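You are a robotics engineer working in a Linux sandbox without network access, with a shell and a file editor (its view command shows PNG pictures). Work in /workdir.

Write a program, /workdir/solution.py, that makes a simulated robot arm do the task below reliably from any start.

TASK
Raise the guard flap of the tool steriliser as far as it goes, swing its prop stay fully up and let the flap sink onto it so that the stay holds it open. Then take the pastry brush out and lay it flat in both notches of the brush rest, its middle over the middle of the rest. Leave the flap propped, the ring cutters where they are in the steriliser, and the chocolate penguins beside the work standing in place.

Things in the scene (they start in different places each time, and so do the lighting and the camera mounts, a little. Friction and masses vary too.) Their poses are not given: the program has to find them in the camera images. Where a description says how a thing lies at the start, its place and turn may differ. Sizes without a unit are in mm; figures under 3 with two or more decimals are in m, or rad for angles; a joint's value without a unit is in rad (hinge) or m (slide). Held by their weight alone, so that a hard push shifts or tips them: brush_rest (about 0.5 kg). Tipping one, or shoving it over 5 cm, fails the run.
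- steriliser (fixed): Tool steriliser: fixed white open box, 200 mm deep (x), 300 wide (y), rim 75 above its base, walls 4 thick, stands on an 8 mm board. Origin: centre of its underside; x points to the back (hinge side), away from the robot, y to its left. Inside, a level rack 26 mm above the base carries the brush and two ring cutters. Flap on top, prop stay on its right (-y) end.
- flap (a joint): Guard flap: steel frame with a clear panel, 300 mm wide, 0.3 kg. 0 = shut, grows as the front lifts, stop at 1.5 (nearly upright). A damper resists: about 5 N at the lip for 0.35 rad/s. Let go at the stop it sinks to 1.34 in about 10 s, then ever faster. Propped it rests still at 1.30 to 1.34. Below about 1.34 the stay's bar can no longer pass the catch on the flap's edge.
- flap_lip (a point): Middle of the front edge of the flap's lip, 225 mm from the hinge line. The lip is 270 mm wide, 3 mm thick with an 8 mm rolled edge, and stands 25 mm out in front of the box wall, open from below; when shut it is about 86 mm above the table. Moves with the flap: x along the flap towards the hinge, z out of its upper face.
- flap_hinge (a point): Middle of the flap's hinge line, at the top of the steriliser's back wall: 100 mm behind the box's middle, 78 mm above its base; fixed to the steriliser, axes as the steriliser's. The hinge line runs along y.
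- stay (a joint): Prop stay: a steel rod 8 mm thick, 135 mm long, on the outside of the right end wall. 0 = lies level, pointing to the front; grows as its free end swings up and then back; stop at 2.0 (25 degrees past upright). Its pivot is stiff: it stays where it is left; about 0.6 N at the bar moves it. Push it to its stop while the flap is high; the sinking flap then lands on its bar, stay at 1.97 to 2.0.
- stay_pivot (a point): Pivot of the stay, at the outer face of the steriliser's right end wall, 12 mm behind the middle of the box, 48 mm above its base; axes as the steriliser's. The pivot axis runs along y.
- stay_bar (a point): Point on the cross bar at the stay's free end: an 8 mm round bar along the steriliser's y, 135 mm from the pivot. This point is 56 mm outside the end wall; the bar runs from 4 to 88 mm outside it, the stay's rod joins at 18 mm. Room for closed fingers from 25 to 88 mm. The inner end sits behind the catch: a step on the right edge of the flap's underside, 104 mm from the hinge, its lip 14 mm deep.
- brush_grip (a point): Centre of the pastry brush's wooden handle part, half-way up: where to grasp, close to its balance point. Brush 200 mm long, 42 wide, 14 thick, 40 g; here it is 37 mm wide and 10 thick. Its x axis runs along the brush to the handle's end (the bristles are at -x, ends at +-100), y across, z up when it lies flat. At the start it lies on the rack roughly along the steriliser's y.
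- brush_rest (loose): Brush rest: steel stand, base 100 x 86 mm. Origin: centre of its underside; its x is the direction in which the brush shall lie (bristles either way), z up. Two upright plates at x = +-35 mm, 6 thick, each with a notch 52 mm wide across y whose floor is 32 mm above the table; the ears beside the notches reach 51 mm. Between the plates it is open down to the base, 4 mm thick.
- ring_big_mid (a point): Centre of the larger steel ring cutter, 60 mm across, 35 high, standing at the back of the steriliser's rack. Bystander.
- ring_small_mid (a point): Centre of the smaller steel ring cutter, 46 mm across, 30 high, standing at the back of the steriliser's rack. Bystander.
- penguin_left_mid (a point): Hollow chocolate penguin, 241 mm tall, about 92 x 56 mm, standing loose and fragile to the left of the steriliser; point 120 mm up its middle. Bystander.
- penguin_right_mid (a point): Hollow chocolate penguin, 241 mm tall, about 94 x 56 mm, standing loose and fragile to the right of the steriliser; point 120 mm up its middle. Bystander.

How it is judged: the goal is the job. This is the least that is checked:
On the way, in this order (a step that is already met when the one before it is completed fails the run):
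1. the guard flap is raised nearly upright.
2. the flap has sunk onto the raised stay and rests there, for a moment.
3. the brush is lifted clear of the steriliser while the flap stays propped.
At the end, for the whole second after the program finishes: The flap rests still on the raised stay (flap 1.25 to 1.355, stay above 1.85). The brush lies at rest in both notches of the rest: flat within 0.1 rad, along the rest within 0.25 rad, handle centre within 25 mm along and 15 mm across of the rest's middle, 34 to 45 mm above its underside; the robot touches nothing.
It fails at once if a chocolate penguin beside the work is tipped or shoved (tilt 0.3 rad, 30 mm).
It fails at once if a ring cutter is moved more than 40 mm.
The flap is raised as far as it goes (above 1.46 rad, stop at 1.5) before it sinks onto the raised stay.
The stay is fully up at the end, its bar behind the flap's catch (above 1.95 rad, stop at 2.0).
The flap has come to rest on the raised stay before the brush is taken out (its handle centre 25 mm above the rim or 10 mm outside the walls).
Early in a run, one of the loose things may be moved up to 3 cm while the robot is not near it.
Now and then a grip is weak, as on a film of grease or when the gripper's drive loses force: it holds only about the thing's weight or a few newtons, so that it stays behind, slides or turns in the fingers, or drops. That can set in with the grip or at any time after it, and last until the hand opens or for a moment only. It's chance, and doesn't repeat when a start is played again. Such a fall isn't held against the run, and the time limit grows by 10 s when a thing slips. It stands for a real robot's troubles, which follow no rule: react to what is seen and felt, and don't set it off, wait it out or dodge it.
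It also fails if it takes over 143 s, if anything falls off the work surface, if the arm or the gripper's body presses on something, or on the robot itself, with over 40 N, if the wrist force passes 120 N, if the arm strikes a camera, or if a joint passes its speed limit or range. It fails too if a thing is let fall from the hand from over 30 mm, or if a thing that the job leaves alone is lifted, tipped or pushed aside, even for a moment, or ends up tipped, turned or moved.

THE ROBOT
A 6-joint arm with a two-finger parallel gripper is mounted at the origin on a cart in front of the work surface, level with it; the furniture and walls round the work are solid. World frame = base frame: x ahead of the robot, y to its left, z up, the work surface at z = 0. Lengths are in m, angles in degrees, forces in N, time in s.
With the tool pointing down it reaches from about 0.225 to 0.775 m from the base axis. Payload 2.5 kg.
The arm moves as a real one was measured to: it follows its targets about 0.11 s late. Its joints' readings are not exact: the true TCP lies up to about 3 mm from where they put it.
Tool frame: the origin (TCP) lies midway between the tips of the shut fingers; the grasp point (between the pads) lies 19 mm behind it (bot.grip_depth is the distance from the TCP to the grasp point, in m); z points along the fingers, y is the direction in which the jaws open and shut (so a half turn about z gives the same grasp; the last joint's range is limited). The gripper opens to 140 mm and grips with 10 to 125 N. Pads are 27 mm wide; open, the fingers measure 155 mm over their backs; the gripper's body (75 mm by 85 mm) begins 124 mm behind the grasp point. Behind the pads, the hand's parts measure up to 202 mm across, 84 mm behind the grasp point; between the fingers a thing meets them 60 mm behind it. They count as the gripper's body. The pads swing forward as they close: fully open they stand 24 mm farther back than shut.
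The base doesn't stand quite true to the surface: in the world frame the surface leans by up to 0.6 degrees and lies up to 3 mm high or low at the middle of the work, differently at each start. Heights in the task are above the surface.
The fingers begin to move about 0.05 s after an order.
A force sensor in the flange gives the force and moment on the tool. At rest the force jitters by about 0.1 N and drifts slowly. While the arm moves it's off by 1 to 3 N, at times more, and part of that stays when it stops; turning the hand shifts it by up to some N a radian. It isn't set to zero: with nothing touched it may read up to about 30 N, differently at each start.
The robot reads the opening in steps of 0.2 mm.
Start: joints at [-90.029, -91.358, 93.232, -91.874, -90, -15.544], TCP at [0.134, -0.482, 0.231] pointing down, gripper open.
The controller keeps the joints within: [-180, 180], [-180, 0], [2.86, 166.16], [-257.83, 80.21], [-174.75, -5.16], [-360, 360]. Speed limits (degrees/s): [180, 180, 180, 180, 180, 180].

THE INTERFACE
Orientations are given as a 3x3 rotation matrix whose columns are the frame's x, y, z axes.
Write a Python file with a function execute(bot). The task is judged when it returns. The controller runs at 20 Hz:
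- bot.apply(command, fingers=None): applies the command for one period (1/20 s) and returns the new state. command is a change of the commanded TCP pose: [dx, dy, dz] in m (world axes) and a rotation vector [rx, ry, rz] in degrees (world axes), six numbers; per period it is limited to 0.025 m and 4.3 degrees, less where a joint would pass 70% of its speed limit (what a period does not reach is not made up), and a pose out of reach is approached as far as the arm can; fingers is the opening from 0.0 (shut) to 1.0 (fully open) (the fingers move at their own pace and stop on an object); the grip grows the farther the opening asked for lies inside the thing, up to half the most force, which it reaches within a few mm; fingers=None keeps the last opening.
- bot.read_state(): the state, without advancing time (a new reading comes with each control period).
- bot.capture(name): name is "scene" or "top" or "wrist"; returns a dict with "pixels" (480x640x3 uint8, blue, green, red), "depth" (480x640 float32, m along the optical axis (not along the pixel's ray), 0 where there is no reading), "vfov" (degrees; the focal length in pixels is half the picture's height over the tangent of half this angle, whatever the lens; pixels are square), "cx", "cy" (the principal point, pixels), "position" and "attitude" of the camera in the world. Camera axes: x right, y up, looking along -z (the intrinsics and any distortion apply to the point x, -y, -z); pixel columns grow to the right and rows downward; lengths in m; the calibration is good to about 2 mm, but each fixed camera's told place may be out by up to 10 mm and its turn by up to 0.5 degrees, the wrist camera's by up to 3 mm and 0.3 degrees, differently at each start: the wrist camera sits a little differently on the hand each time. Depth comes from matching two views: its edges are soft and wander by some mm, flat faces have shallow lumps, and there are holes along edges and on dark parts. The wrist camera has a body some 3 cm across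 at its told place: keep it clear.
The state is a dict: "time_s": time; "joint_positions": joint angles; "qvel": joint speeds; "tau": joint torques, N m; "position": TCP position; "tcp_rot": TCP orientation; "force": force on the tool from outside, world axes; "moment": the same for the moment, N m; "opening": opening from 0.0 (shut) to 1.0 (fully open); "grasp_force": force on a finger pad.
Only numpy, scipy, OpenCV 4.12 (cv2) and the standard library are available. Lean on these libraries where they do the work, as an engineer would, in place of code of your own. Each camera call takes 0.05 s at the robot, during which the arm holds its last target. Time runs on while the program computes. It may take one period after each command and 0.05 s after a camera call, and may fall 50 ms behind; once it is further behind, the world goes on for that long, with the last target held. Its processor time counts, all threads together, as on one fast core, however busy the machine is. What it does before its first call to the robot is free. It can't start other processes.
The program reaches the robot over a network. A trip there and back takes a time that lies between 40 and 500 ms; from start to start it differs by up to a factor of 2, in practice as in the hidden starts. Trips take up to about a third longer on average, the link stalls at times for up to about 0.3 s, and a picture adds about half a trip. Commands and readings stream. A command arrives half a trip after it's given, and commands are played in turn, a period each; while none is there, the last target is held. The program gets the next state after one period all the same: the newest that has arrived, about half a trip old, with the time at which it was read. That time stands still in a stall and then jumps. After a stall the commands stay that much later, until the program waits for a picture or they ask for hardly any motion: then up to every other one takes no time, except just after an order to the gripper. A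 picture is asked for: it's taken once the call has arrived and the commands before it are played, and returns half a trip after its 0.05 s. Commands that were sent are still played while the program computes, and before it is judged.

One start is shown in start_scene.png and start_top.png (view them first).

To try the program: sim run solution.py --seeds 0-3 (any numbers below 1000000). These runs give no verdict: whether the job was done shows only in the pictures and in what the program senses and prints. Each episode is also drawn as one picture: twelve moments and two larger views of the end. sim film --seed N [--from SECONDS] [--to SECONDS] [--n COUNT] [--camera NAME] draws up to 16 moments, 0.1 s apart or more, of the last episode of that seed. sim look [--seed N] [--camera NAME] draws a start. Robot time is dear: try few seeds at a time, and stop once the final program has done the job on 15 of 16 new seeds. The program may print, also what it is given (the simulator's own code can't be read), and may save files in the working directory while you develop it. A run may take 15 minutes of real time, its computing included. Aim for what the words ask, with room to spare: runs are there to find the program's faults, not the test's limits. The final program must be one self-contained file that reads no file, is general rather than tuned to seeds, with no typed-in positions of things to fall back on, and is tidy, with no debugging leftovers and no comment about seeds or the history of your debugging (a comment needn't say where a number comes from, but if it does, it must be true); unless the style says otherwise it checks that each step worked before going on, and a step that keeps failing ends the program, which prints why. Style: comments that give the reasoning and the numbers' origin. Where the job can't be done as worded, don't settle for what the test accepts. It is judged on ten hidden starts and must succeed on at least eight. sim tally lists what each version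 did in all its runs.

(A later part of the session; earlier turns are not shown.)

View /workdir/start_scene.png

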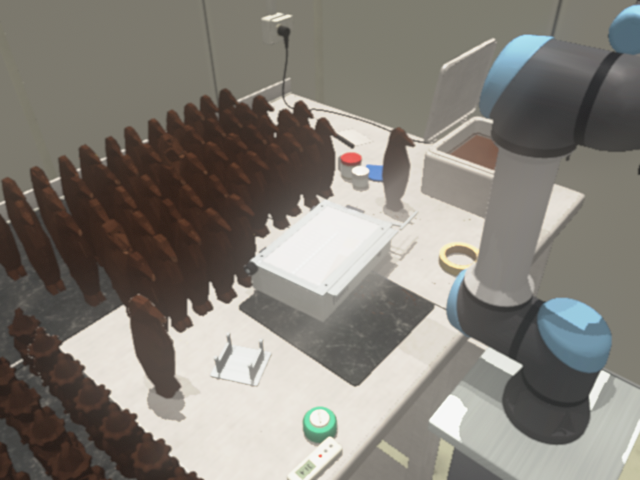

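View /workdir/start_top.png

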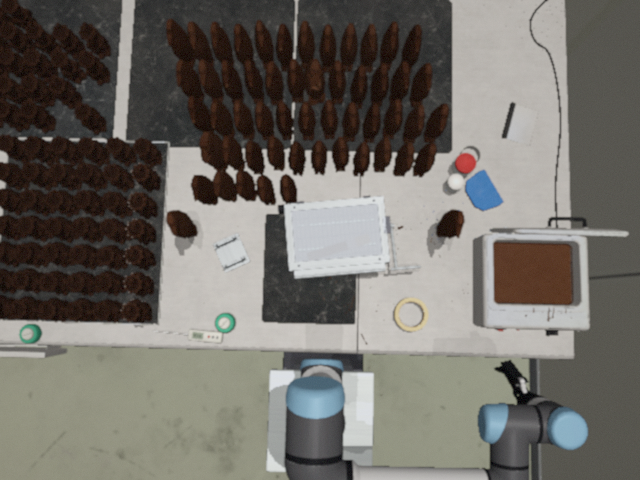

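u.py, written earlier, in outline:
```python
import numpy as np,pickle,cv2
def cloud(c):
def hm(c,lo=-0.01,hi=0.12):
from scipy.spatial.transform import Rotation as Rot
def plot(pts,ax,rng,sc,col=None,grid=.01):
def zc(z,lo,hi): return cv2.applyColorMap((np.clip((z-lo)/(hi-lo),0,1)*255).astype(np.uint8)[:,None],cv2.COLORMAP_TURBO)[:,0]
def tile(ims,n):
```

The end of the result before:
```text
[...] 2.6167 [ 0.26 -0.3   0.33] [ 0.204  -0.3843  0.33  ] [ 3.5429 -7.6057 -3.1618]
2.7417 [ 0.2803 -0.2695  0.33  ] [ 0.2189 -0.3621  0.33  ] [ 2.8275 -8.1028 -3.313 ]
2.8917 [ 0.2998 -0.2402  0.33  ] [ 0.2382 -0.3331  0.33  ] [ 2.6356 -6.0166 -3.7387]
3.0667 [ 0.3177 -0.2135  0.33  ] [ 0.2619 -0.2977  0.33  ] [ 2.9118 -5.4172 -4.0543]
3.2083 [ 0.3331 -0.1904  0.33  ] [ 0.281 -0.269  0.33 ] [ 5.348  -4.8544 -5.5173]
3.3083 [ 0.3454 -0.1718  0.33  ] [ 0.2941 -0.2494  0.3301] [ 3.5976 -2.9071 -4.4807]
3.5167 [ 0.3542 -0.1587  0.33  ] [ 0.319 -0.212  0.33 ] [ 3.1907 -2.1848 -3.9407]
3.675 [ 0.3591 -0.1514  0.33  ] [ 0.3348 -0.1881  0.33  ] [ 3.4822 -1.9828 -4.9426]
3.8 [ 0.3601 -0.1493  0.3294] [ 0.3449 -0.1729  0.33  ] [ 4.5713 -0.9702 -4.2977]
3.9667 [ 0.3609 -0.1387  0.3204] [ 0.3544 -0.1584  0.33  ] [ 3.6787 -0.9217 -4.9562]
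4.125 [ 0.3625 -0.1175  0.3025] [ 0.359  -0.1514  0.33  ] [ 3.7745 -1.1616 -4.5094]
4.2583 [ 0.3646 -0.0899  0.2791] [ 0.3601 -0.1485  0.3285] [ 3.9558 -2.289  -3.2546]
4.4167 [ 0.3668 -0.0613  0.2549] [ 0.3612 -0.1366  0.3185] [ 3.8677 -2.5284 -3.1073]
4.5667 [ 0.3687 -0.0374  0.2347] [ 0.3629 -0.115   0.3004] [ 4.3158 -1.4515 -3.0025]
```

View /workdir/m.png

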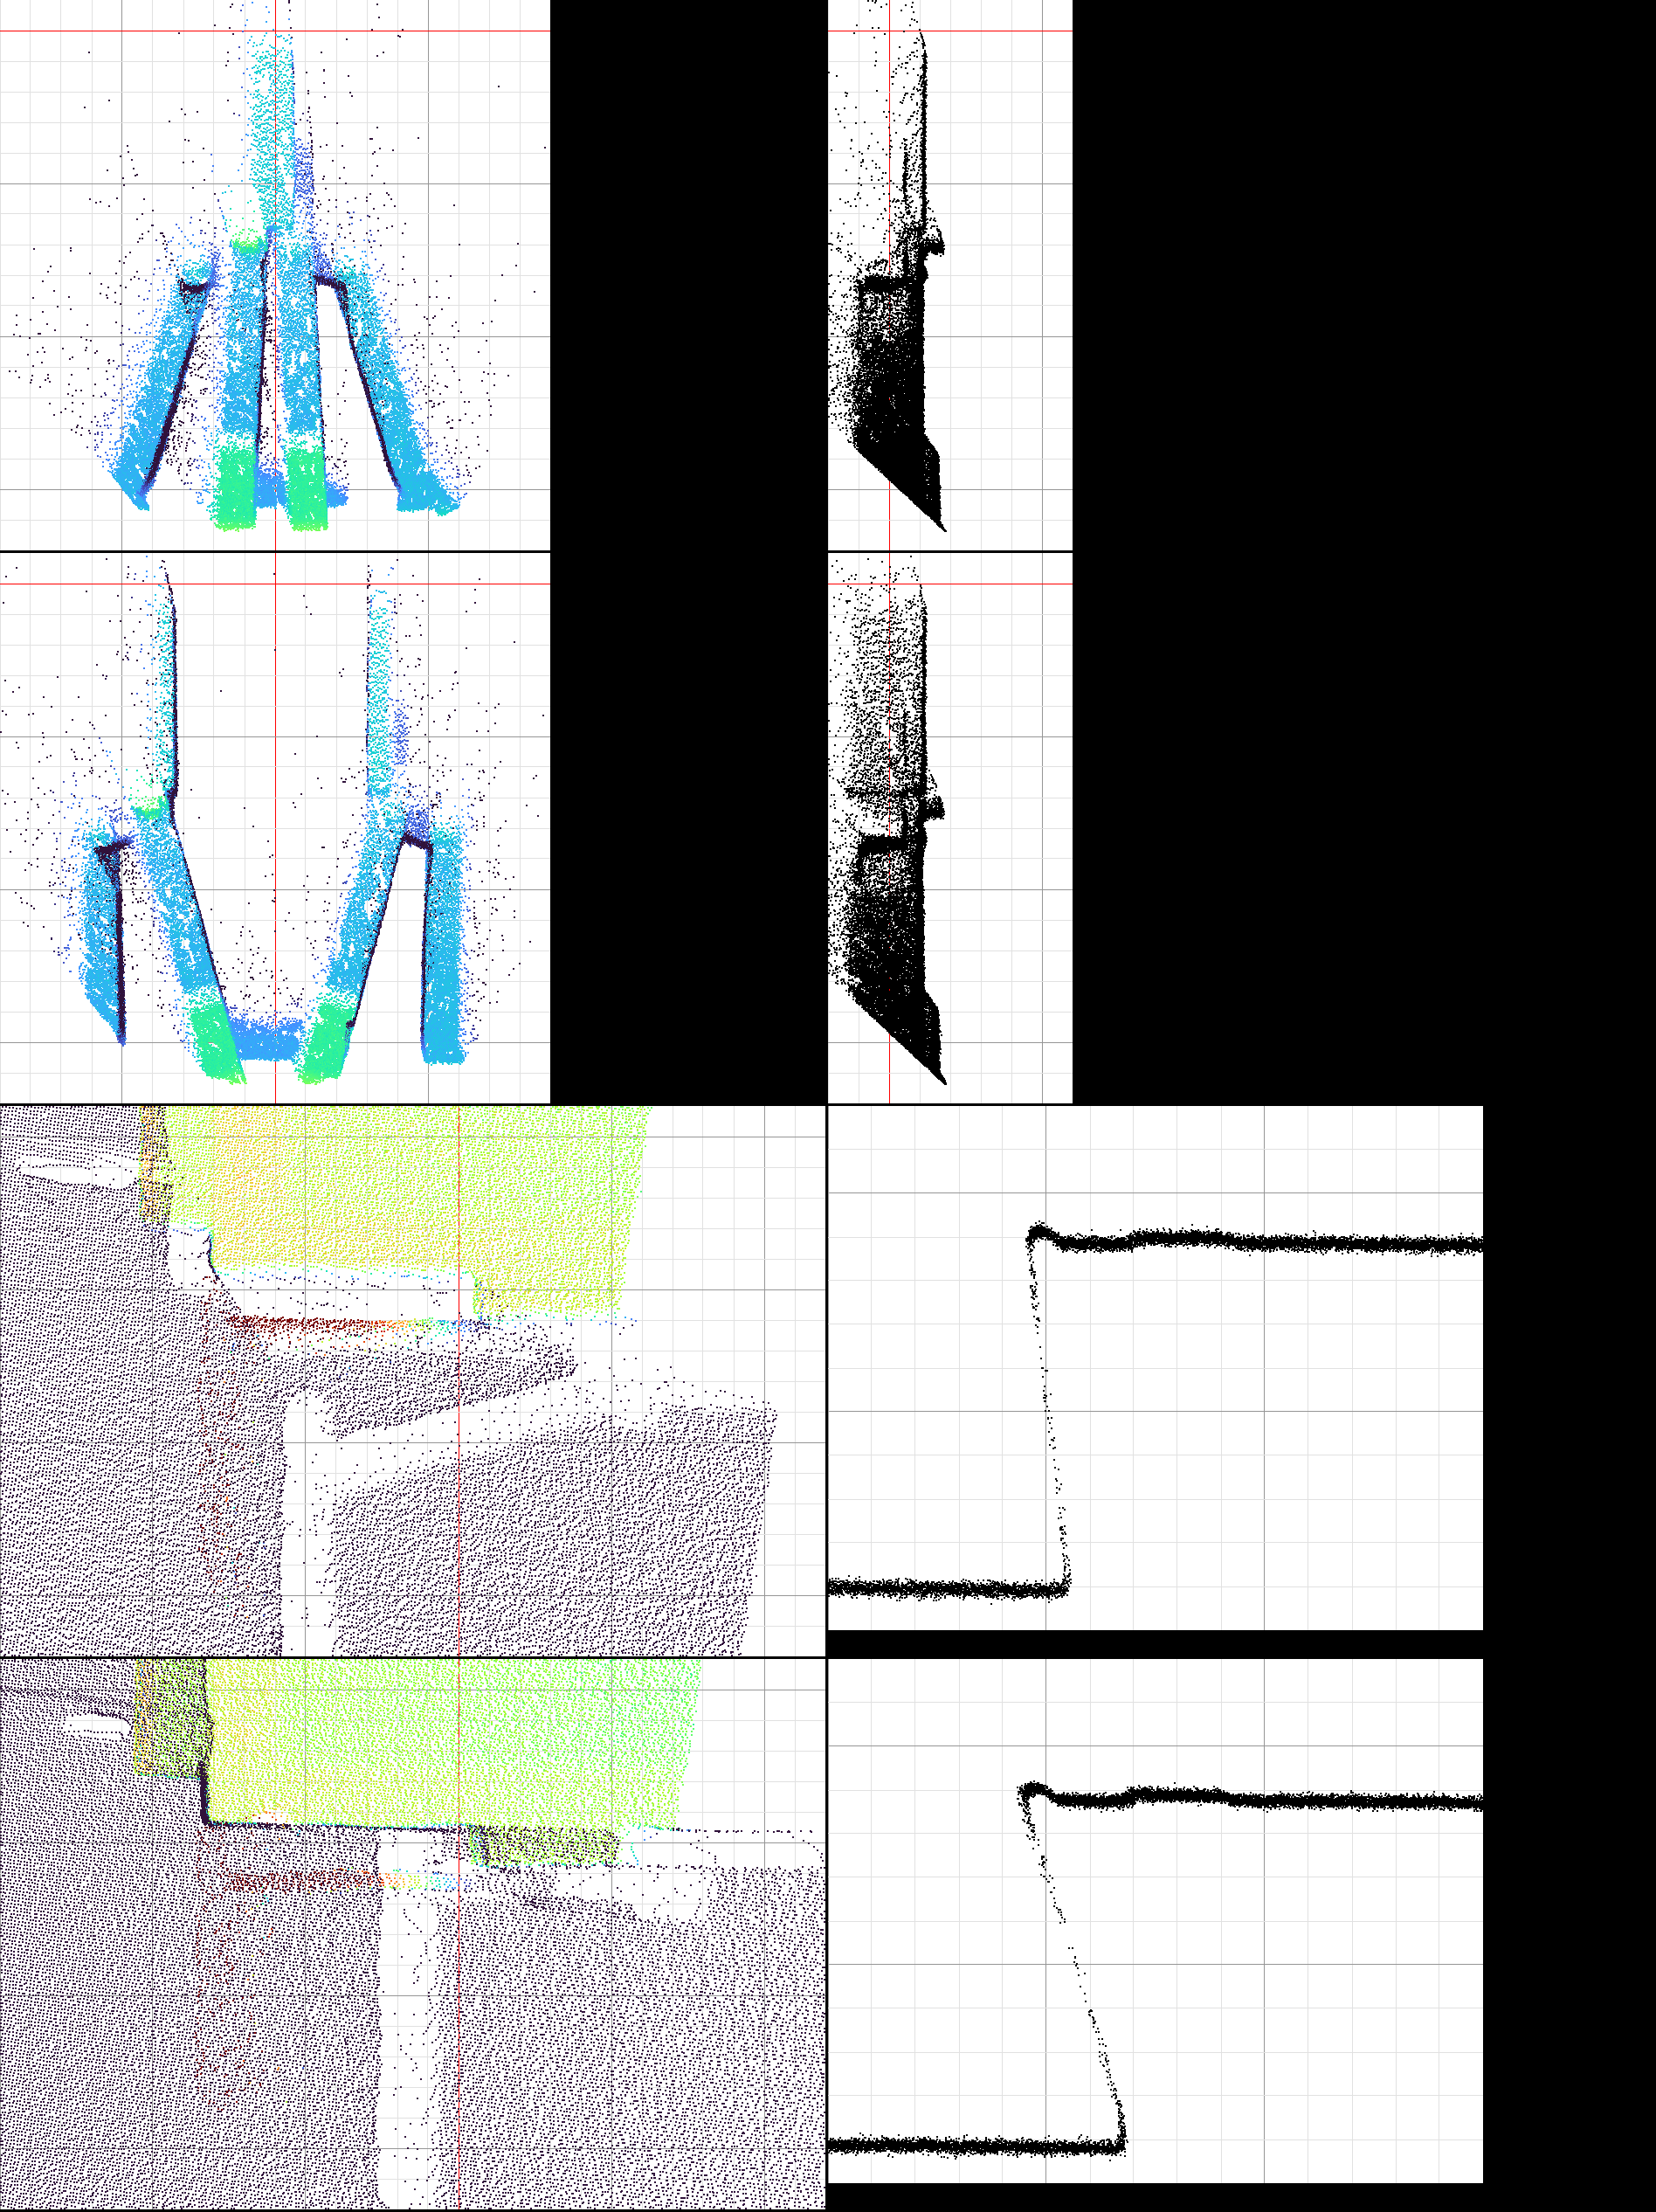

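```bash
cd /workdir; for s in $(seq 7 30); do sim look --seed $s --camera top; done > l.txt; python3 -c "
from u import *
F=[l.split()[-1] for l in open('l.txt')]
cv2.imwrite('m.png',tile([cv2.resize(cv2.imread(f)[160:350,130:500],None,fx=1.35,fy=1.35,interpolation=2) for f in F],4))
for f in ('d/p1_38383.pk','d/p1_35663.pk'):
  D=pickle.load(open(f,'rb'))
  for k in ('w1','w2','w3'):
    s=D[k]['s'];P=cloud(D[k]).reshape(-1,3);P=P[np.isfinite(P[:,0])];Q=(P-s['position'])@s['tcp_rot'];Q=Q[(Q[:,2]<-.008)&(Q[:,2]>-.03)&(Q[:,0]>.007)&(abs(Q[:,1])<.02)]
    print(np.median(Q[:,0]),np.percentile(Q[:,1],[2,50,98]),len(Q))
  P=cloud(D['w2']).reshape(-1,3);Q=P[(np.hypot(P[:,0]-.33,P[:,1]+.25)<.07)&(P[:,2]<.06)];print(np.percentile(Q[:,2],[10,80,90,98]));Q=Q[Q[:,2]>.015];print(Q.min(0),Q.max(0))
"
```

View /workdir/m.png

```text
0.011364082361037921 [-0.008  -0.0002  0.0059] 313
0.01130320156190456 [-0.0083 -0.0001  0.0057] 309
0.011105956544802247 [-0.0082 -0.0007  0.0062] 355
[0.0013 0.0266 0.0275 0.0286]
[ 0.2622 -0.32    0.015 ] [ 0.3817 -0.1836  0.0509]
0.010246334018806966 [-0.0054  0.0021  0.0088] 314
0.010202290302151567 [-0.0055  0.001   0.0088] 278
0.010162812152628233 [-0.0055  0.0018  0.0088] 305
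[-0.0058  0.0194  0.0203  0.0212]
[ 0.2603 -0.32    0.015 ] [ 0.3786 -0.1898  0.0545]
```

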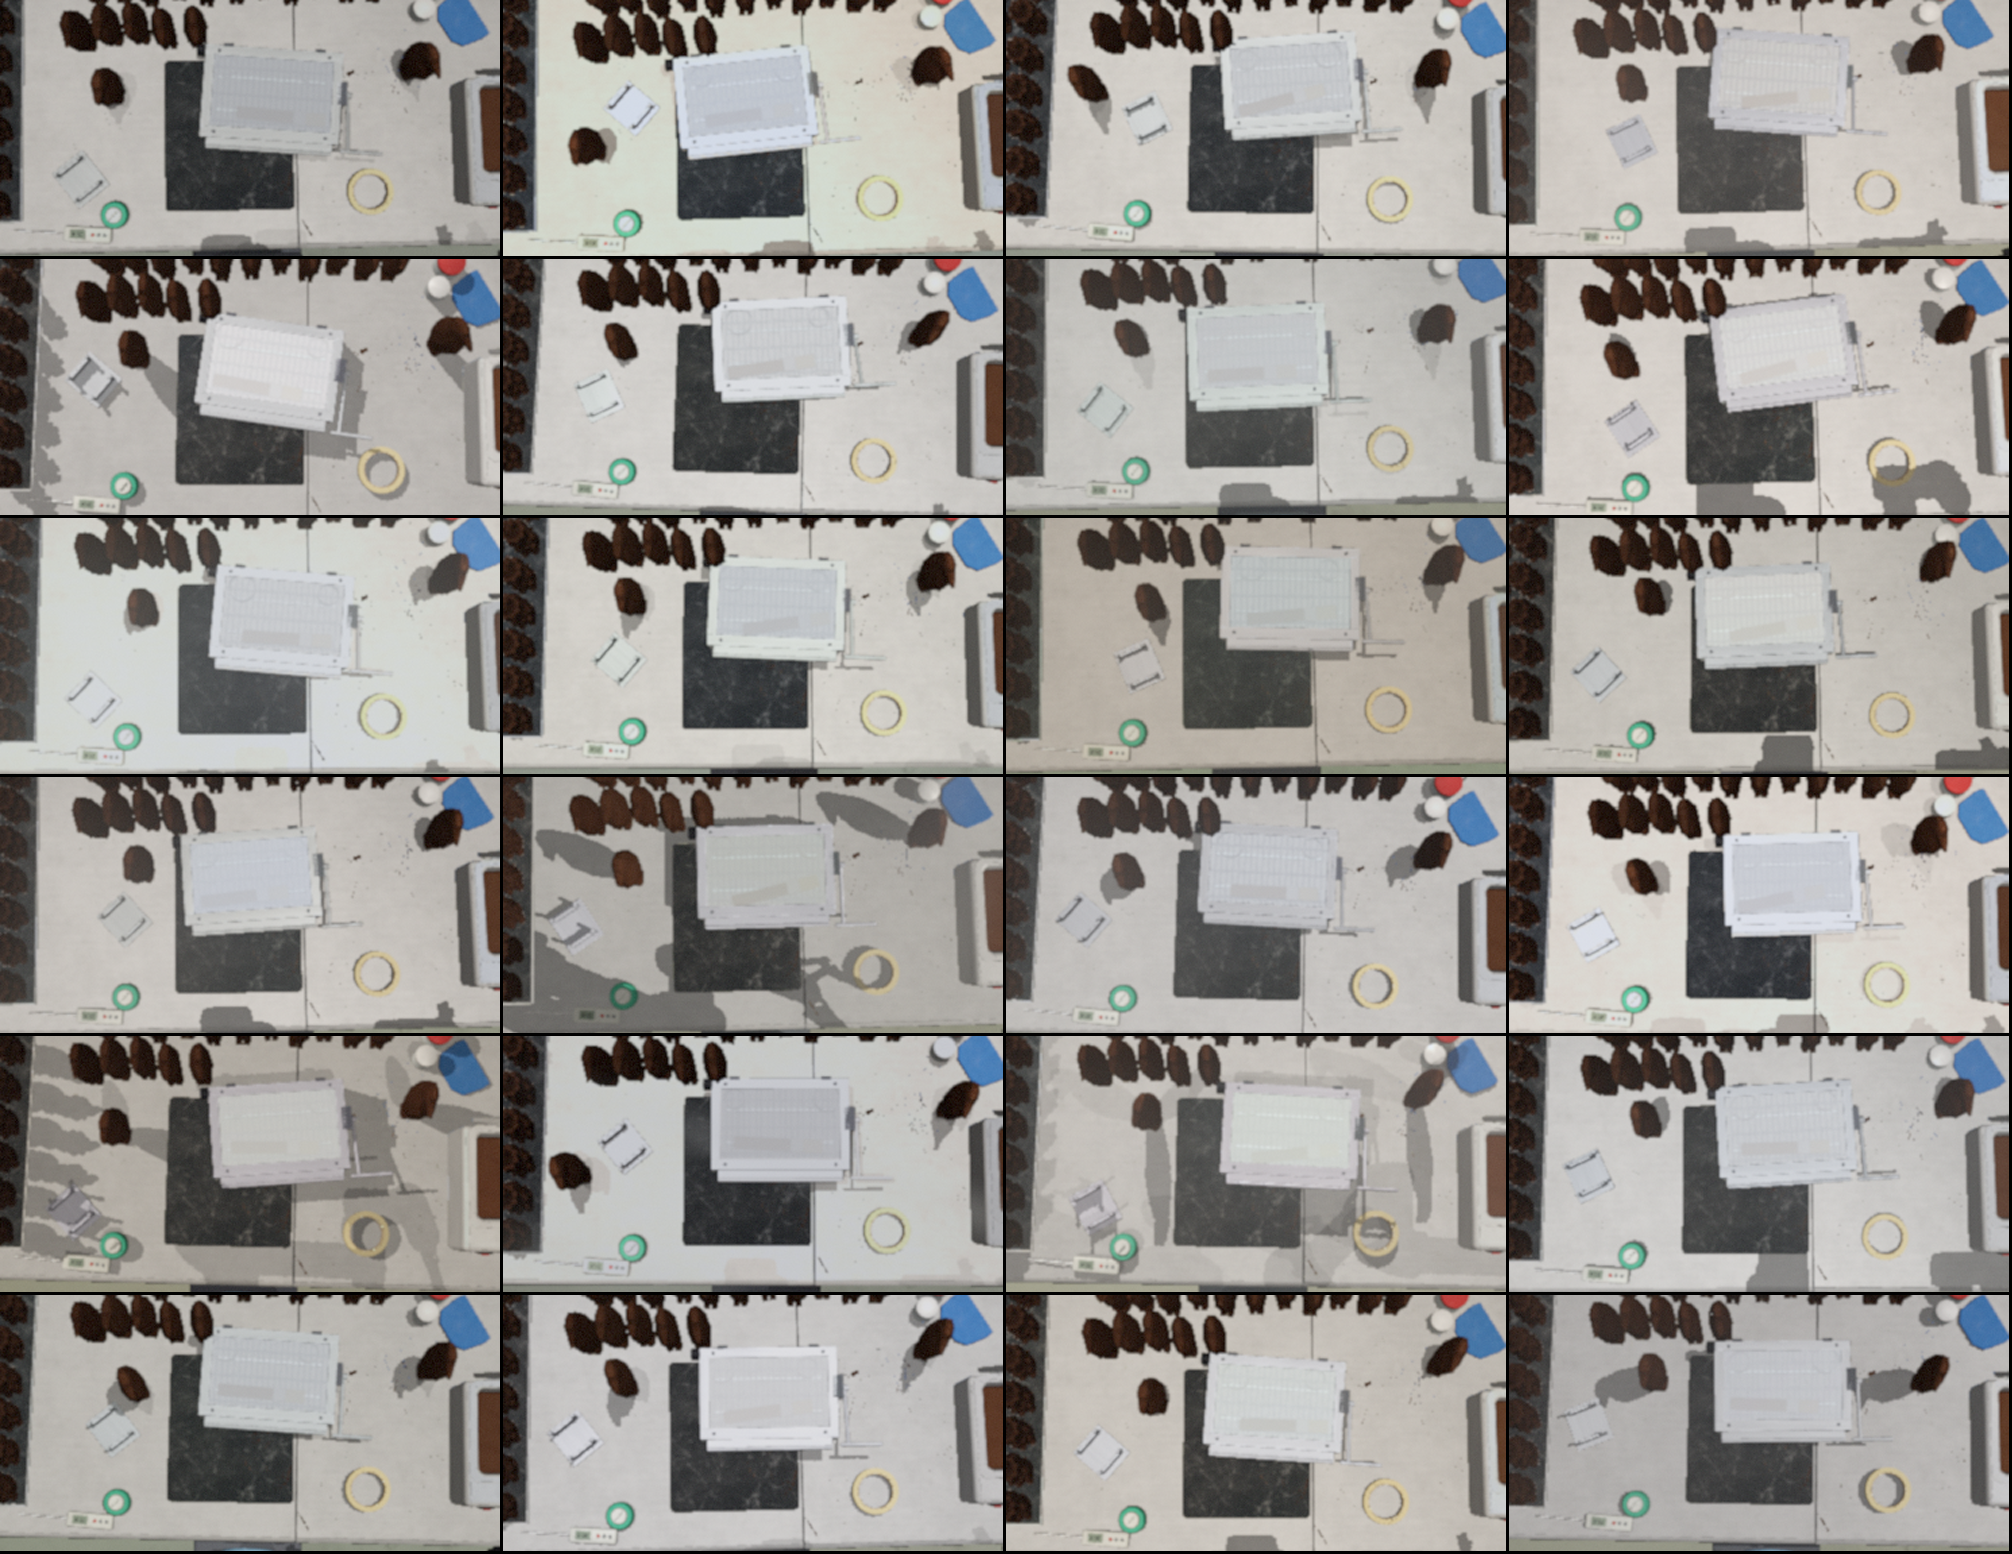

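```bash
cd /workdir; python3 -c "
from u import *
ims=[]
for f,c0 in (('d/p1_38383.pk',(.485,.37)),('d/p1_35663.pk',(.49,.37))):
  D=pickle.load(open(f,'rb'))
  P=cloud(D['w3']).reshape(-1,3);P=P[np.isfinite(P[:,0])]
  E=P[(np.hypot(*(P[:,:2]-c0).T)<.07)&(P[:,2]>.02)&(P[:,2]<.06)]
  (cx,cy),wh,an=cv2.minAreaRect(E[:,:2].astype(np.float32));print(cx,cy,wh,an)
  if wh[0]>wh[1]: an+=90
  Q=(P-[cx,cy,0])@Rot.from_euler('z',an,degrees=True).as_matrix()
  Q=Q[np.argsort(Q[:,2])]
  ims+=[plot(Q,(0,1),((-.15,.15),(-.15,.15)),2200,zc(Q[:,2],0,.25))]
  W=Q[(abs(Q[:,0])<.06)]
  ims+=[plot(W,(1,2),((-.15,.15),(-.01,.29)),2200)]
  W=Q[(abs(Q[:,0])<.06)&(abs(Q[:,1])<.06)]
  ims+=[np.vstack([plot(W,(1,2),((-.06,.06),(-.01,.06)),5000),plot(W,(0,2),((-.06,.06),(-.01,.06)),5000)])]
cv2.imwrite('m.png',tile(ims,3))
"
```

View /workdir/m.png

```text
0.5201985239982605 0.37426453828811646 (0.08203300833702087, 0.07465802133083344) 43.21760177612305
0.5060415863990784 0.3967565894126892 (0.017369752749800682, 0.07661241292953491) 27.64291763305664
```

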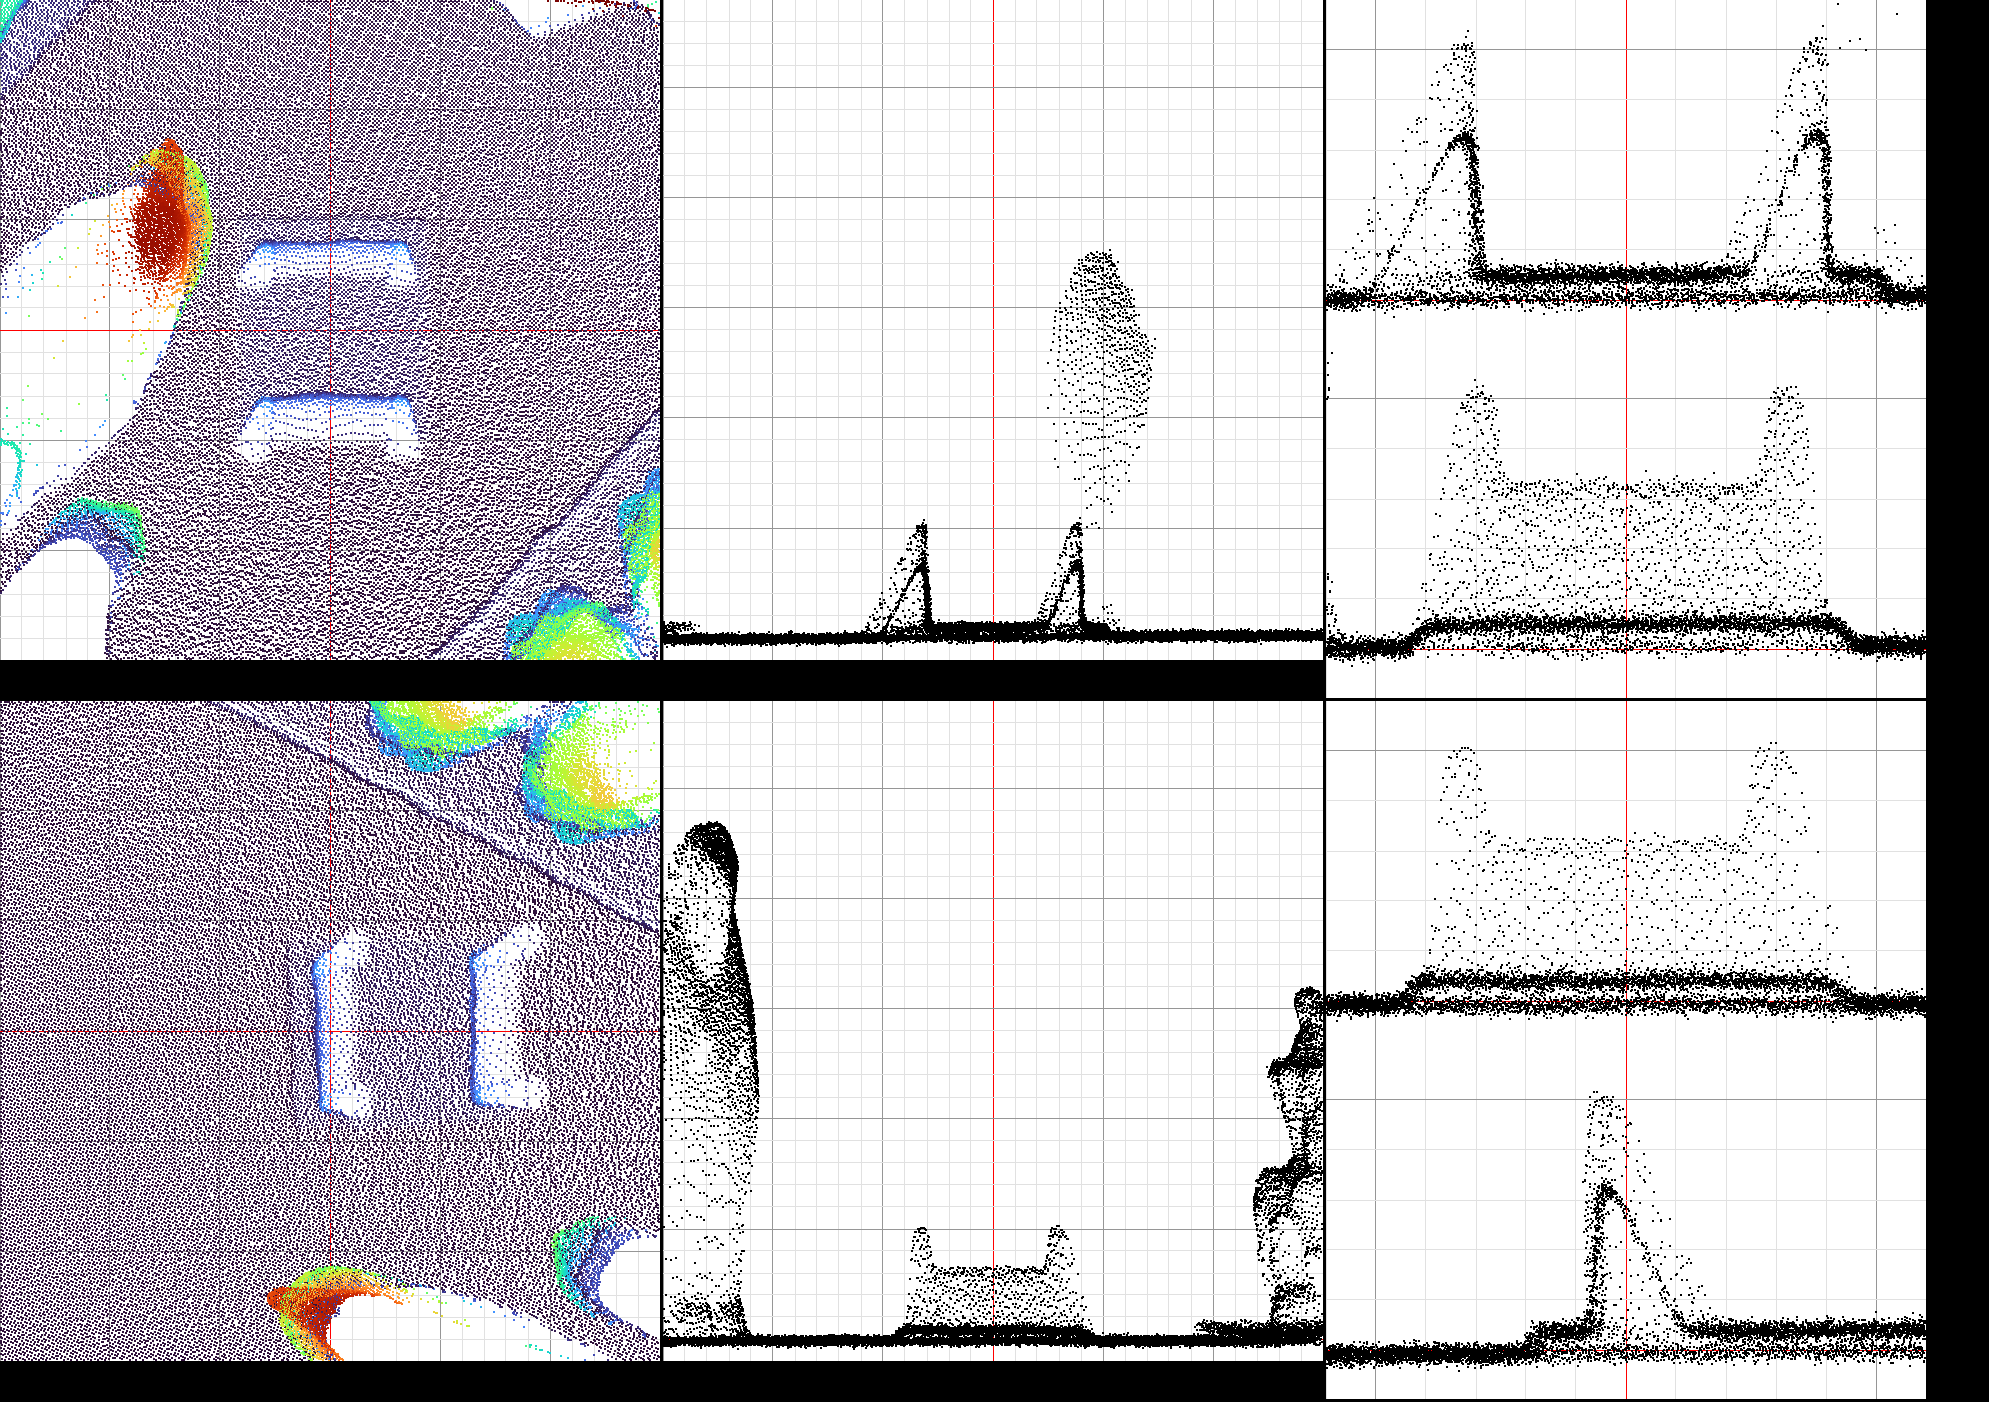

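```bash
cd /workdir; cat > a.py <<'E'
import cv2
import numpy as np
from scipy.optimize import least_squares
from scipy.spatial.transform import Rotation

PERIOD = 0.05
UP = np.array([0.0, 0.0, 1.0])
HINGE = np.array([0.100, 0.0, 0.078])
FLAP_TOP = 0.0805
FLAP_OUTLINE = np.array([(-.125, -.135), (-.125, .135), (-.1, .135), (-.1, .15), (.1, .15), (.1, -.15), (-.1, -.15), (-.1, -.135)])
PIVOT = np.array([0.012, -0.206, 0.048])
STAY_LENGTH = 0.135
FINGER = 0.0075

class Failure(Exception):
    pass

def turn(axis, degrees):
    return Rotation.from_euler(axis, degrees, degrees=True).as_matrix()

def down(heading):
    return turn("z", heading) @ np.diag([1.0, -1.0, -1.0])

class Pose:
    def __init__(self, p, R):
        self.p, self.R = np.array(p, float), np.array(R, float)
    def __matmul__(self, o):
        return Pose(self.world(o.p), self.R @ o.R)
    def world(self, pts):
        return np.asarray(pts) @ self.R.T + self.p
    def local(self, pts):
        return (np.asarray(pts) - self.p) @ self.R
    def shifted(self, d):
        return Pose(self.p + d, self.R)
    def towards(self, o, u):
        r = Rotation.from_matrix(o.R @ self.R.T).as_rotvec()
        return Pose(self.p + u * (o.p - self.p), Rotation.from_rotvec(u * r).as_matrix() @ self.R)
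    @property
    def heading(self):
        return np.degrees(np.arctan2(self.R[1, 0], self.R[0, 0]))

class Arm:
    def __init__(self, bot):
        self.bot = bot
        self.state = bot.read_state()
        self.target = self.measured()
        self.fingers = None
    def measured(self):
        return Pose(self.state["position"], self.state["tcp_rot"])
    @property
    def time(self):
        return self.state["time_s"]
    def step(self, pose):
        spin = Rotation.from_matrix(pose.R @ self.target.R.T).as_rotvec(degrees=True)
        self.state = self.bot.apply(np.r_[pose.p - self.target.p, spin], self.fingers)
        self.fingers = None
        self.target = pose
    def hold(self, seconds):
        for _ in range(round(seconds / PERIOD)):
            self.step(self.target)
    def follow(self, poses, speed=0.3, spin=60.0, ramp=0.3):
        poses = [self.target] + list(poses)
        cost = [max(np.linalg.norm(b.p - a.p) / speed, np.degrees(Rotation.from_matrix(b.R @ a.R.T).magnitude()) / spin, 1e-4) for a, b in zip(poses, poses[1:])]
        knots = np.r_[0, np.cumsum(cost)]
        n = max(1, int(np.ceil(knots[-1] / PERIOD)))
        k = round(ramp / PERIOD)
        index = np.interp(np.linspace(0, knots[-1], n + 1), knots, np.arange(len(poses)))
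        dense = [poses[min(int(i), len(poses) - 2)].towards(poses[min(int(i), len(poses) - 2) + 1], i - min(int(i), len(poses) - 2)) for i in index]
        dense = [dense[0]] * (k - 1) + dense + [dense[-1]] * (k - 1)
        for i in range(1, len(dense) - k + 1):
            w = dense[i:i + k]
            self.step(Pose(np.mean([q.p for q in w], 0), Rotation.from_matrix([q.R for q in w]).mean().as_matrix()))
    def settle(self, limit=1.5):
        for _ in range(round(limit / PERIOD)):
            self.step(self.target)
            if np.linalg.norm(self.state["position"] - self.target.p) < 0.0005 and np.abs(self.state["qvel"]).max() < 0.5:
                return True
        return False
    def force(self, n=4):
        f = []
        for _ in range(n):
            self.step(self.target); f.append(self.state["force"])
        return np.mean(f, 0)

class View:
    def __init__(self, shot):
        self.pixels = shot["pixels"]
        depth = shot["depth"]
        self.eye = np.array(shot["position"])
        f = 240 / np.tan(np.radians(shot["vfov"]) / 2)
        v, u = np.mgrid[:480, :640]
        self.rays = np.stack([(u - shot["cx"]) / f, (shot["cy"] - v) / f, -np.ones_like(depth)], -1) @ np.array(shot["attitude"]).T
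        holes = depth <= 0
        depth = np.where(holes, cv2.medianBlur(depth, 3), depth)
        self.depth = np.where(depth > 0, depth, np.nan)
    @property
    def points(self):
        return self.eye + self.rays * self.depth[..., None]

def fit_plane(pts, tol):
    A = np.c_[pts[:, :2], np.ones(len(pts))]
    c = np.array([0, 0, np.median(pts[:, 2])])
    for t in (3 * tol, 2 * tol, tol):
        ok = np.abs(pts[:, 2] - A @ c) < t
        c = np.linalg.lstsq(A[ok], pts[ok, 2], rcond=None)[0]
    return c

def outline_distance(xy, poly):
    a, d = poly, np.roll(poly, -1, 0) - poly
    rel = xy[:, None] - a
    t = np.clip((rel * d).sum(-1) / (d * d).sum(-1), 0, 1)
    return np.linalg.norm(rel - t[..., None] * d, axis=-1).min(1)

def rough_steriliser(view):
    P = view.points
    mask = cv2.morphologyEx((np.abs(P[..., 2] - 0.088) < 0.025).astype(np.uint8), cv2.MORPH_CLOSE, np.ones((3, 3)))
    mask = cv2.morphologyEx(mask, cv2.MORPH_OPEN, np.ones((11, 11)))
    n, lab = cv2.connectedComponents(mask)
    best = None
    for i in range(1, n):
        pts = P[(lab == i) & np.isfinite(view.depth)]
        if len(pts) < 2000: continue
        c, (w, h), a = cv2.minAreaRect(pts[:, :2].astype(np.float32))
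        if w > h: w, h, a = h, w, a + 90
        err = abs(w - .225) + abs(h - .3)
        if err < .08 and (best is None or err < best[0]):
            R = turn("z", (a + 90) % 180 - 90)
            best = err, Pose(np.r_[c, np.median(pts[:, 2]) - FLAP_TOP] + R[:, 0] * .0125, R)
    if best is None: raise Failure("no steriliser")
    return best[1]

def fine_steriliser(view, S):
    P = view.points
    L = S.local(P)
    c = fit_plane(P[(np.abs(L[..., 0]) < .07) & (np.abs(L[..., 1]) < .11) & (np.abs(L[..., 2] - FLAP_TOP) < .03)], .002)
    n = np.array([-c[0], -c[1], 1.]); n /= np.linalg.norm(n)
    h = P[..., 2] - P[..., :2] @ c[:2] - c[2]
    top = (np.abs(h) < .012) & (np.abs(L[..., 0]) < .17) & (np.abs(L[..., 1]) < .19)
    low = cv2.dilate((h < -.04).astype(np.uint8), np.ones((7, 7))) > 0
    top = cv2.morphologyEx(top.astype(np.uint8), cv2.MORPH_CLOSE, np.ones((3, 3)))
    top = cv2.morphologyEx(top, cv2.MORPH_OPEN, np.ones((15, 15)))
    edge = (top > cv2.erode(top, np.ones((3, 3)))) & low & (L[..., 0] < .0)
    rays = view.rays[edge]
    E = view.eye + rays * ((c[2] * n[2] - view.eye @ n) / (rays @ n))[:, None]
    def pose(x):
        ax = turn("z", x[2])[:, 0]; ax = ax - n * (ax @ n); ax /= np.linalg.norm(ax)
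        return Pose(np.r_[x[:2], c @ [x[0], x[1], 1]] - n * FLAP_TOP, np.c_[ax, np.cross(n, ax), n])
    x = np.r_[S.p[:2], S.heading]
    for sc in (.01, .001):
        r = least_squares(lambda x: outline_distance(pose(x).local(E)[:, :2], FLAP_OUTLINE), x, loss="cauchy", f_scale=sc, x_scale=[.001, .001, .3]); x = r.x
    print("edge", len(E), np.mean(r.fun < .002), np.median(r.fun))
    return pose(x)

def stay_angle(view, S):
    P = view.points + view.rays * .003
    L = S.local(P.reshape(-1, 3)) - PIVOT
    L = L[(np.abs(L[:, 1]) < .026) & (np.abs(np.hypot(L[:, 0], L[:, 2]) - STAY_LENGTH) < .008)]
    a = np.arctan2(L[:, 2], -L[:, 0]); ok = (a > -.1) & (a < 2.15); a = a[ok]
    if len(a) < 30: return None
    m = np.median(a); k = np.abs(a - m) < .05
    print("stay", len(a), k.sum(), m, np.median(np.hypot(L[ok][k, 0], L[ok][k, 2])))
    return m

def flap_angle(view, S):
    L = S.local(view.points.reshape(-1, 3)) - HINGE
    r = np.hypot(L[:, 0], L[:, 2])
    L = L[(np.abs(L[:, 1]) < .11) & (r > .10) & (r < .17) & (L[:, 0] < .01) & (L[:, 2] > .05)]
    a = np.arctan2(L[:, 2], -L[:, 0]) + np.arcsin(.002 / np.hypot(L[:, 0], L[:, 2]))
    hist, e = np.histogram(a, np.arange(.3, 1.7, .01))
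    k = np.abs(a - e[hist.argmax()] - .005) < .025
    print("flap", len(a), k.sum(), np.median(a[k]))
    return np.median(a[k])

def leaning(lean):
    return turn("y", -lean) @ down(-90)

def push_pose(centre, lean, reach, gap=0.0):
    t = np.radians(lean)
    along, face = np.array([np.sin(t), 0, -np.cos(t)]), np.array([np.cos(t), 0, np.sin(t)])
    return Pose(centre + reach * along - (.004 + FINGER + gap) * face, leaning(lean))

def flap_push(a, gap=0.0):
    lean = 35
    reach = np.interp(a, [0, .4, .9], [.026, .023, .031])
    out, normal = np.array([-np.cos(a), 0, np.sin(a)]), np.array([np.sin(a), 0, np.cos(a)])
    pose = push_pose(HINGE + [0, -.04, 0] + .221 * out, lean, reach, gap)
    corner = pose.world([0, -FINGER, 0])
    return pose.shifted(-normal * max(0, (corner - HINGE) @ normal + .003))

def stay_push(b, gap=0.0):
    return push_pose(PIVOT + STAY_LENGTH * np.array([-np.cos(b), 0, np.sin(b)]), np.interp(b, [.8, 1.9], [35, 0]), np.interp(b, [0, .6, 1.2], [.018, .016, .02]), gap)

CAM = np.array([.083, .024, -.223])
def look(arm):
    arm.settle()
    return View(arm.bot.capture("wrist"))

def creep(arm, path, a, end, rate, direction, thr):
    base = arm.force()
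    while a < end:
        a += rate * PERIOD
        arm.step(path(a))
        f = -(arm.state["force"] - base) @ direction
        if f > thr: return a
    return None

def execute(bot):
    arm = Arm(bot)
    S = rough_steriliser(View(bot.capture("top")))
    print(S.p, S.heading)
    arm.fingers = 0.
    R = turn("x", -14.5) @ down(-90)
    survey = Pose(np.array([-.03, -.03, .47]) - R @ CAM, R)
    p = arm.target
    arm.follow([p.shifted([0.02, 0.02, .08]), Pose([.36, -.25, .32], p.R), S @ survey], .35)
    v = look(arm)
    S = fine_steriliser(v, S); print(S.p, S.heading, S.R[:, 2], arm.time)
    b0 = stay_angle(v, S)
    pre = flap_push(0, .006)
    back = pre.shifted(-pre.R[:, 2] * .05)
    arm.follow([S @ back.shifted([0, 0, .06]), S @ back]); arm.follow([S @ pre], .08); arm.settle()
    print('under', arm.time)
    arm.follow([S @ flap_push(0)], .03)
    arm.follow([S @ flap_push(a) for a in np.linspace(0, 1.44, 30)], .07)
    arm.settle(); print('up', arm.time)
    a = creep(arm, lambda a: S @ flap_push(a), 1.44, 1.55, .025, S.R[:, 0], 4)
    print('stop', a, arm.time); arm.hold(.6)
    arm.follow([arm.target.shifted(-S.R[:, 0] * .002)], .03); 
    pre = stay_push(b0, .007)
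    back = pre.shifted(-pre.R[:, 2] * .04)
    t0 = arm.time
    arm.follow([arm.target.shifted(S.R @ [-.06, -.02, 0]), S @ Pose([back.p[0] - .005, -.2, max(.16, back.p[2] + .02)], back.R), S @ back], .35)
    arm.follow([S @ pre], .12, ramp=.2)
    arm.follow([S @ stay_push(b) for b in np.linspace(b0, 1.92, 30)], .16)
    arm.settle(); print('stay up', arm.time - t0)
    b = creep(arm, lambda a: S @ stay_push(a), 1.92, 2.08, .04, S.R[:, 0], 3)
    print('stop', b, arm.time - t0); arm.hold(.6)
    arm.follow([arm.target.shifted(S.R @ [-.04, 0, 0]), S @ Pose([-.06, -.15, .2], down(-90))], .2)
    R = turn("y", -25) @ down(0)
    arm.follow([S @ Pose([-.09, -.06, .17], R)])
    for i in range(5):
        v = look(arm); print(arm.time - t0); flap_angle(v, S); stay_angle(v, S); arm.hold(1)
    arm.fingers = .55
    arm.follow([S @ Pose([-.06, 0, .16], down(-90))])
    look(arm); bot.capture('top'); bot.capture('scene')
    arm.follow([S @ Pose([-.06, 0, .10], down(-90))])
    look(arm)
E
cat > wrap.txt <<'E'

_execute = execute
def execute(bot):
    import pickle
    np.set_printoptions(precision=4, suppress=True)
    class B:
        grip_depth = bot.grip_depth
        log = []; shots = []
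        def read_state(s): return bot.read_state()
        def apply(s, c, f=None):
            st = bot.apply(c, f); s.log.append((np.array(c), f, st)); return st
        def capture(s, n):
            c = bot.capture(n); s.shots.append(dict(c, name=n, s=bot.read_state())); return c
    b = B()
    try: _execute(b)
    finally:
        k = 'd/r_%d.pk' % (abs(b.shots[0]['position'][0]) * 1e5); print(k)
        pickle.dump((b.log, b.shots), open(k, 'wb'))
E
python3 -c "
from u import *
import a
for f in ('d/p1_38383.pk','d/p1_35663.pk'):
  D=pickle.load(open(f,'rb'))
  S=a.rough_steriliser(a.View(D['top']));print(S.p,S.heading)
  for k in('w1','w2'):
    v=a.View(D[k]);T=a.fine_steriliser(v,S);print(T.p,T.heading,T.R[:,2]);a.stay_angle(v,T)
R=a.turn('x',-14.5)@a.down(-90);print(R@[-.2495,0,.968])
print(a.leaning(35))
for x in (0,.5,1,1.44,1.5):print(a.flap_push(x).p)
for x in (0,.5,1,1.5,2):print(a.stay_push(x).p)
"
```

```text
[0.5641 0.0337 0.0066] 5.286187171936035
edge 575 0.8104347826086956 0.0006397948957727329
[0.5696 0.0268 0.0074] 7.744385804174811 [0.0102 0.0033 0.9999]
stay 458 435 0.5783575635939857 0.13610899650305508
edge 353 1.0 0.00040370438736116177
[0.5676 0.027  0.0062] 7.616805557176194 [0.0111 0.0041 0.9999]
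stay 516 509 0.5855489017333813 0.13531459517696418
[ 0.5659 -0.0473  0.0131] -5.5059356689453125
edge 601 0.8452579034941764 0.0007857624064225854
[ 0.5573 -0.0422  0.0047] -6.2143919518808275 [-0.0014 -0.0021  1.    ]
stay 347 276 0.060911376545529326 0.1360827035650864
edge 569 0.9472759226713533 0.0004191649271201997
[ 0.5569 -0.0416  0.0036] -6.497838887296654 [-0.0007 -0.0017  1.    ]
stay 468 369 0.062248372189887574 0.13516101113370493
[-0.     -0.0008 -0.9996]
[[ 0.     -0.8192  0.5736]
 [-1.     -0.      0.    ]
 [ 0.     -0.5736 -0.8192]]
[-0.1155 -0.04    0.0501]
[-0.0893 -0.04    0.1572]
[-0.0113 -0.04    0.2318]
[ 0.0659 -0.04    0.2633]
[ 0.0773 -0.04    0.2654]
[-0.1221 -0.206   0.0267]
[-0.1065 -0.206   0.0927]
[-0.0621 -0.206   0.1397]
[-0.0044 -0.206   0.1606]
[ 0.0567 -0.206   0.1508]
```

```bash
cd /workdir; cat a.py wrap.txt > dev.py; sim run dev.py --seeds 1-2
```

```text
seed 1: ran (40.26 s, 0.06 s of it while the program computed)
  peaks (forces smoothed over 0.04 s; joint_speed as a share of its limit): {'wrist_N': 80.73, 'joint_speed': 0.5}
  printed:
    [0.5641 0.0337 0.0066] 5.286187171936035
    edge 440 0.9272727272727272 0.0004100656152486379
    [0.5746 0.029  0.008 ] 7.732441512878406 [0.0082 0.0013 1.    ] 3.3167
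    stay 444 348 0.5725484368142743 0.1369032800340128
    under 6.5583
    up 12.2167
    stop 1.5024999999999986 14.9
    stay up 3.766700000000002
    stop 1.98 5.4582999999999995
    9.500000000000002
    flap 11811 11810 1.3416308932935657
    stay 787 747 1.959064843134868 0.1325387048070855
    11.1
    flap 14187 14183 1.3023163953255021
    stay 764 717 1.9591058777800938 0.13268928984482845
    12.674999999999999
    flap 14871 14848 1.2902213539803493
    stay 761 720 1.9577784884064058 0.13272512501073924
    14.2417
    flap 15043 15043 1.286925392895119
    stay 711 684 1.9542703941633772 0.13266534638969518
    15.799999999999999
    flap 15309 15305 1.2831492887827844
    stay 792 741 1.950696433509565 0.13263367951308752
    d/r_38383.pk
seed 2: ran (46.46 s, 0.07 s of it while the program computed)
  peaks (forces smoothed over 0.04 s; joint_speed as a share of its limit): {'wrist_N': 79.27, 'joint_speed': 0.55}
  printed:
    [ 0.5659 -0.0473  0.0131] -5.5059356689453125
    edge 444 0.8873873873873874 0.00046754306674080814
    [ 0.5589 -0.0375  0.0048] -6.555498701721366 [-0.0007 -0.0047  1.    ] 3.425
    stay 356 288 0.06037454149970912 0.13577081013873732
    under 7.1083
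    up 12.9
    stop 1.528749999999998 16.6083
    stay up 4.549999999999997
    stop 2.0339999999999963 7.583299999999998
    11.8583
    flap 12264 12264 1.3275383878258116
    stay 817 782 1.9930842065401397 0.13561614909131528
    13.741699999999998
    flap 12267 12267 1.32726870495931
    stay 796 753 1.9920315327197051 0.13556486547242388
    15.441699999999997
    flap 12283 12283 1.327301208404654
    stay 807 769 1.9922285501851467 0.13544856111820117
    17.283299999999997
    flap 12260 12260 1.3271730538852031
    stay 781 739 1.9915458147572165 0.1354961199688527
    19.0167
    flap 12280 12280 1.3270077737775268
    stay 798 750 1.9920426573856358 0.13554164576976846
    d/r_35663.pk
seed 1 drawn, picture: /workdir/pics/film_5_1.png
seed 2 drawn, picture: /workdir/pics/film_5_2.png
2 run
```

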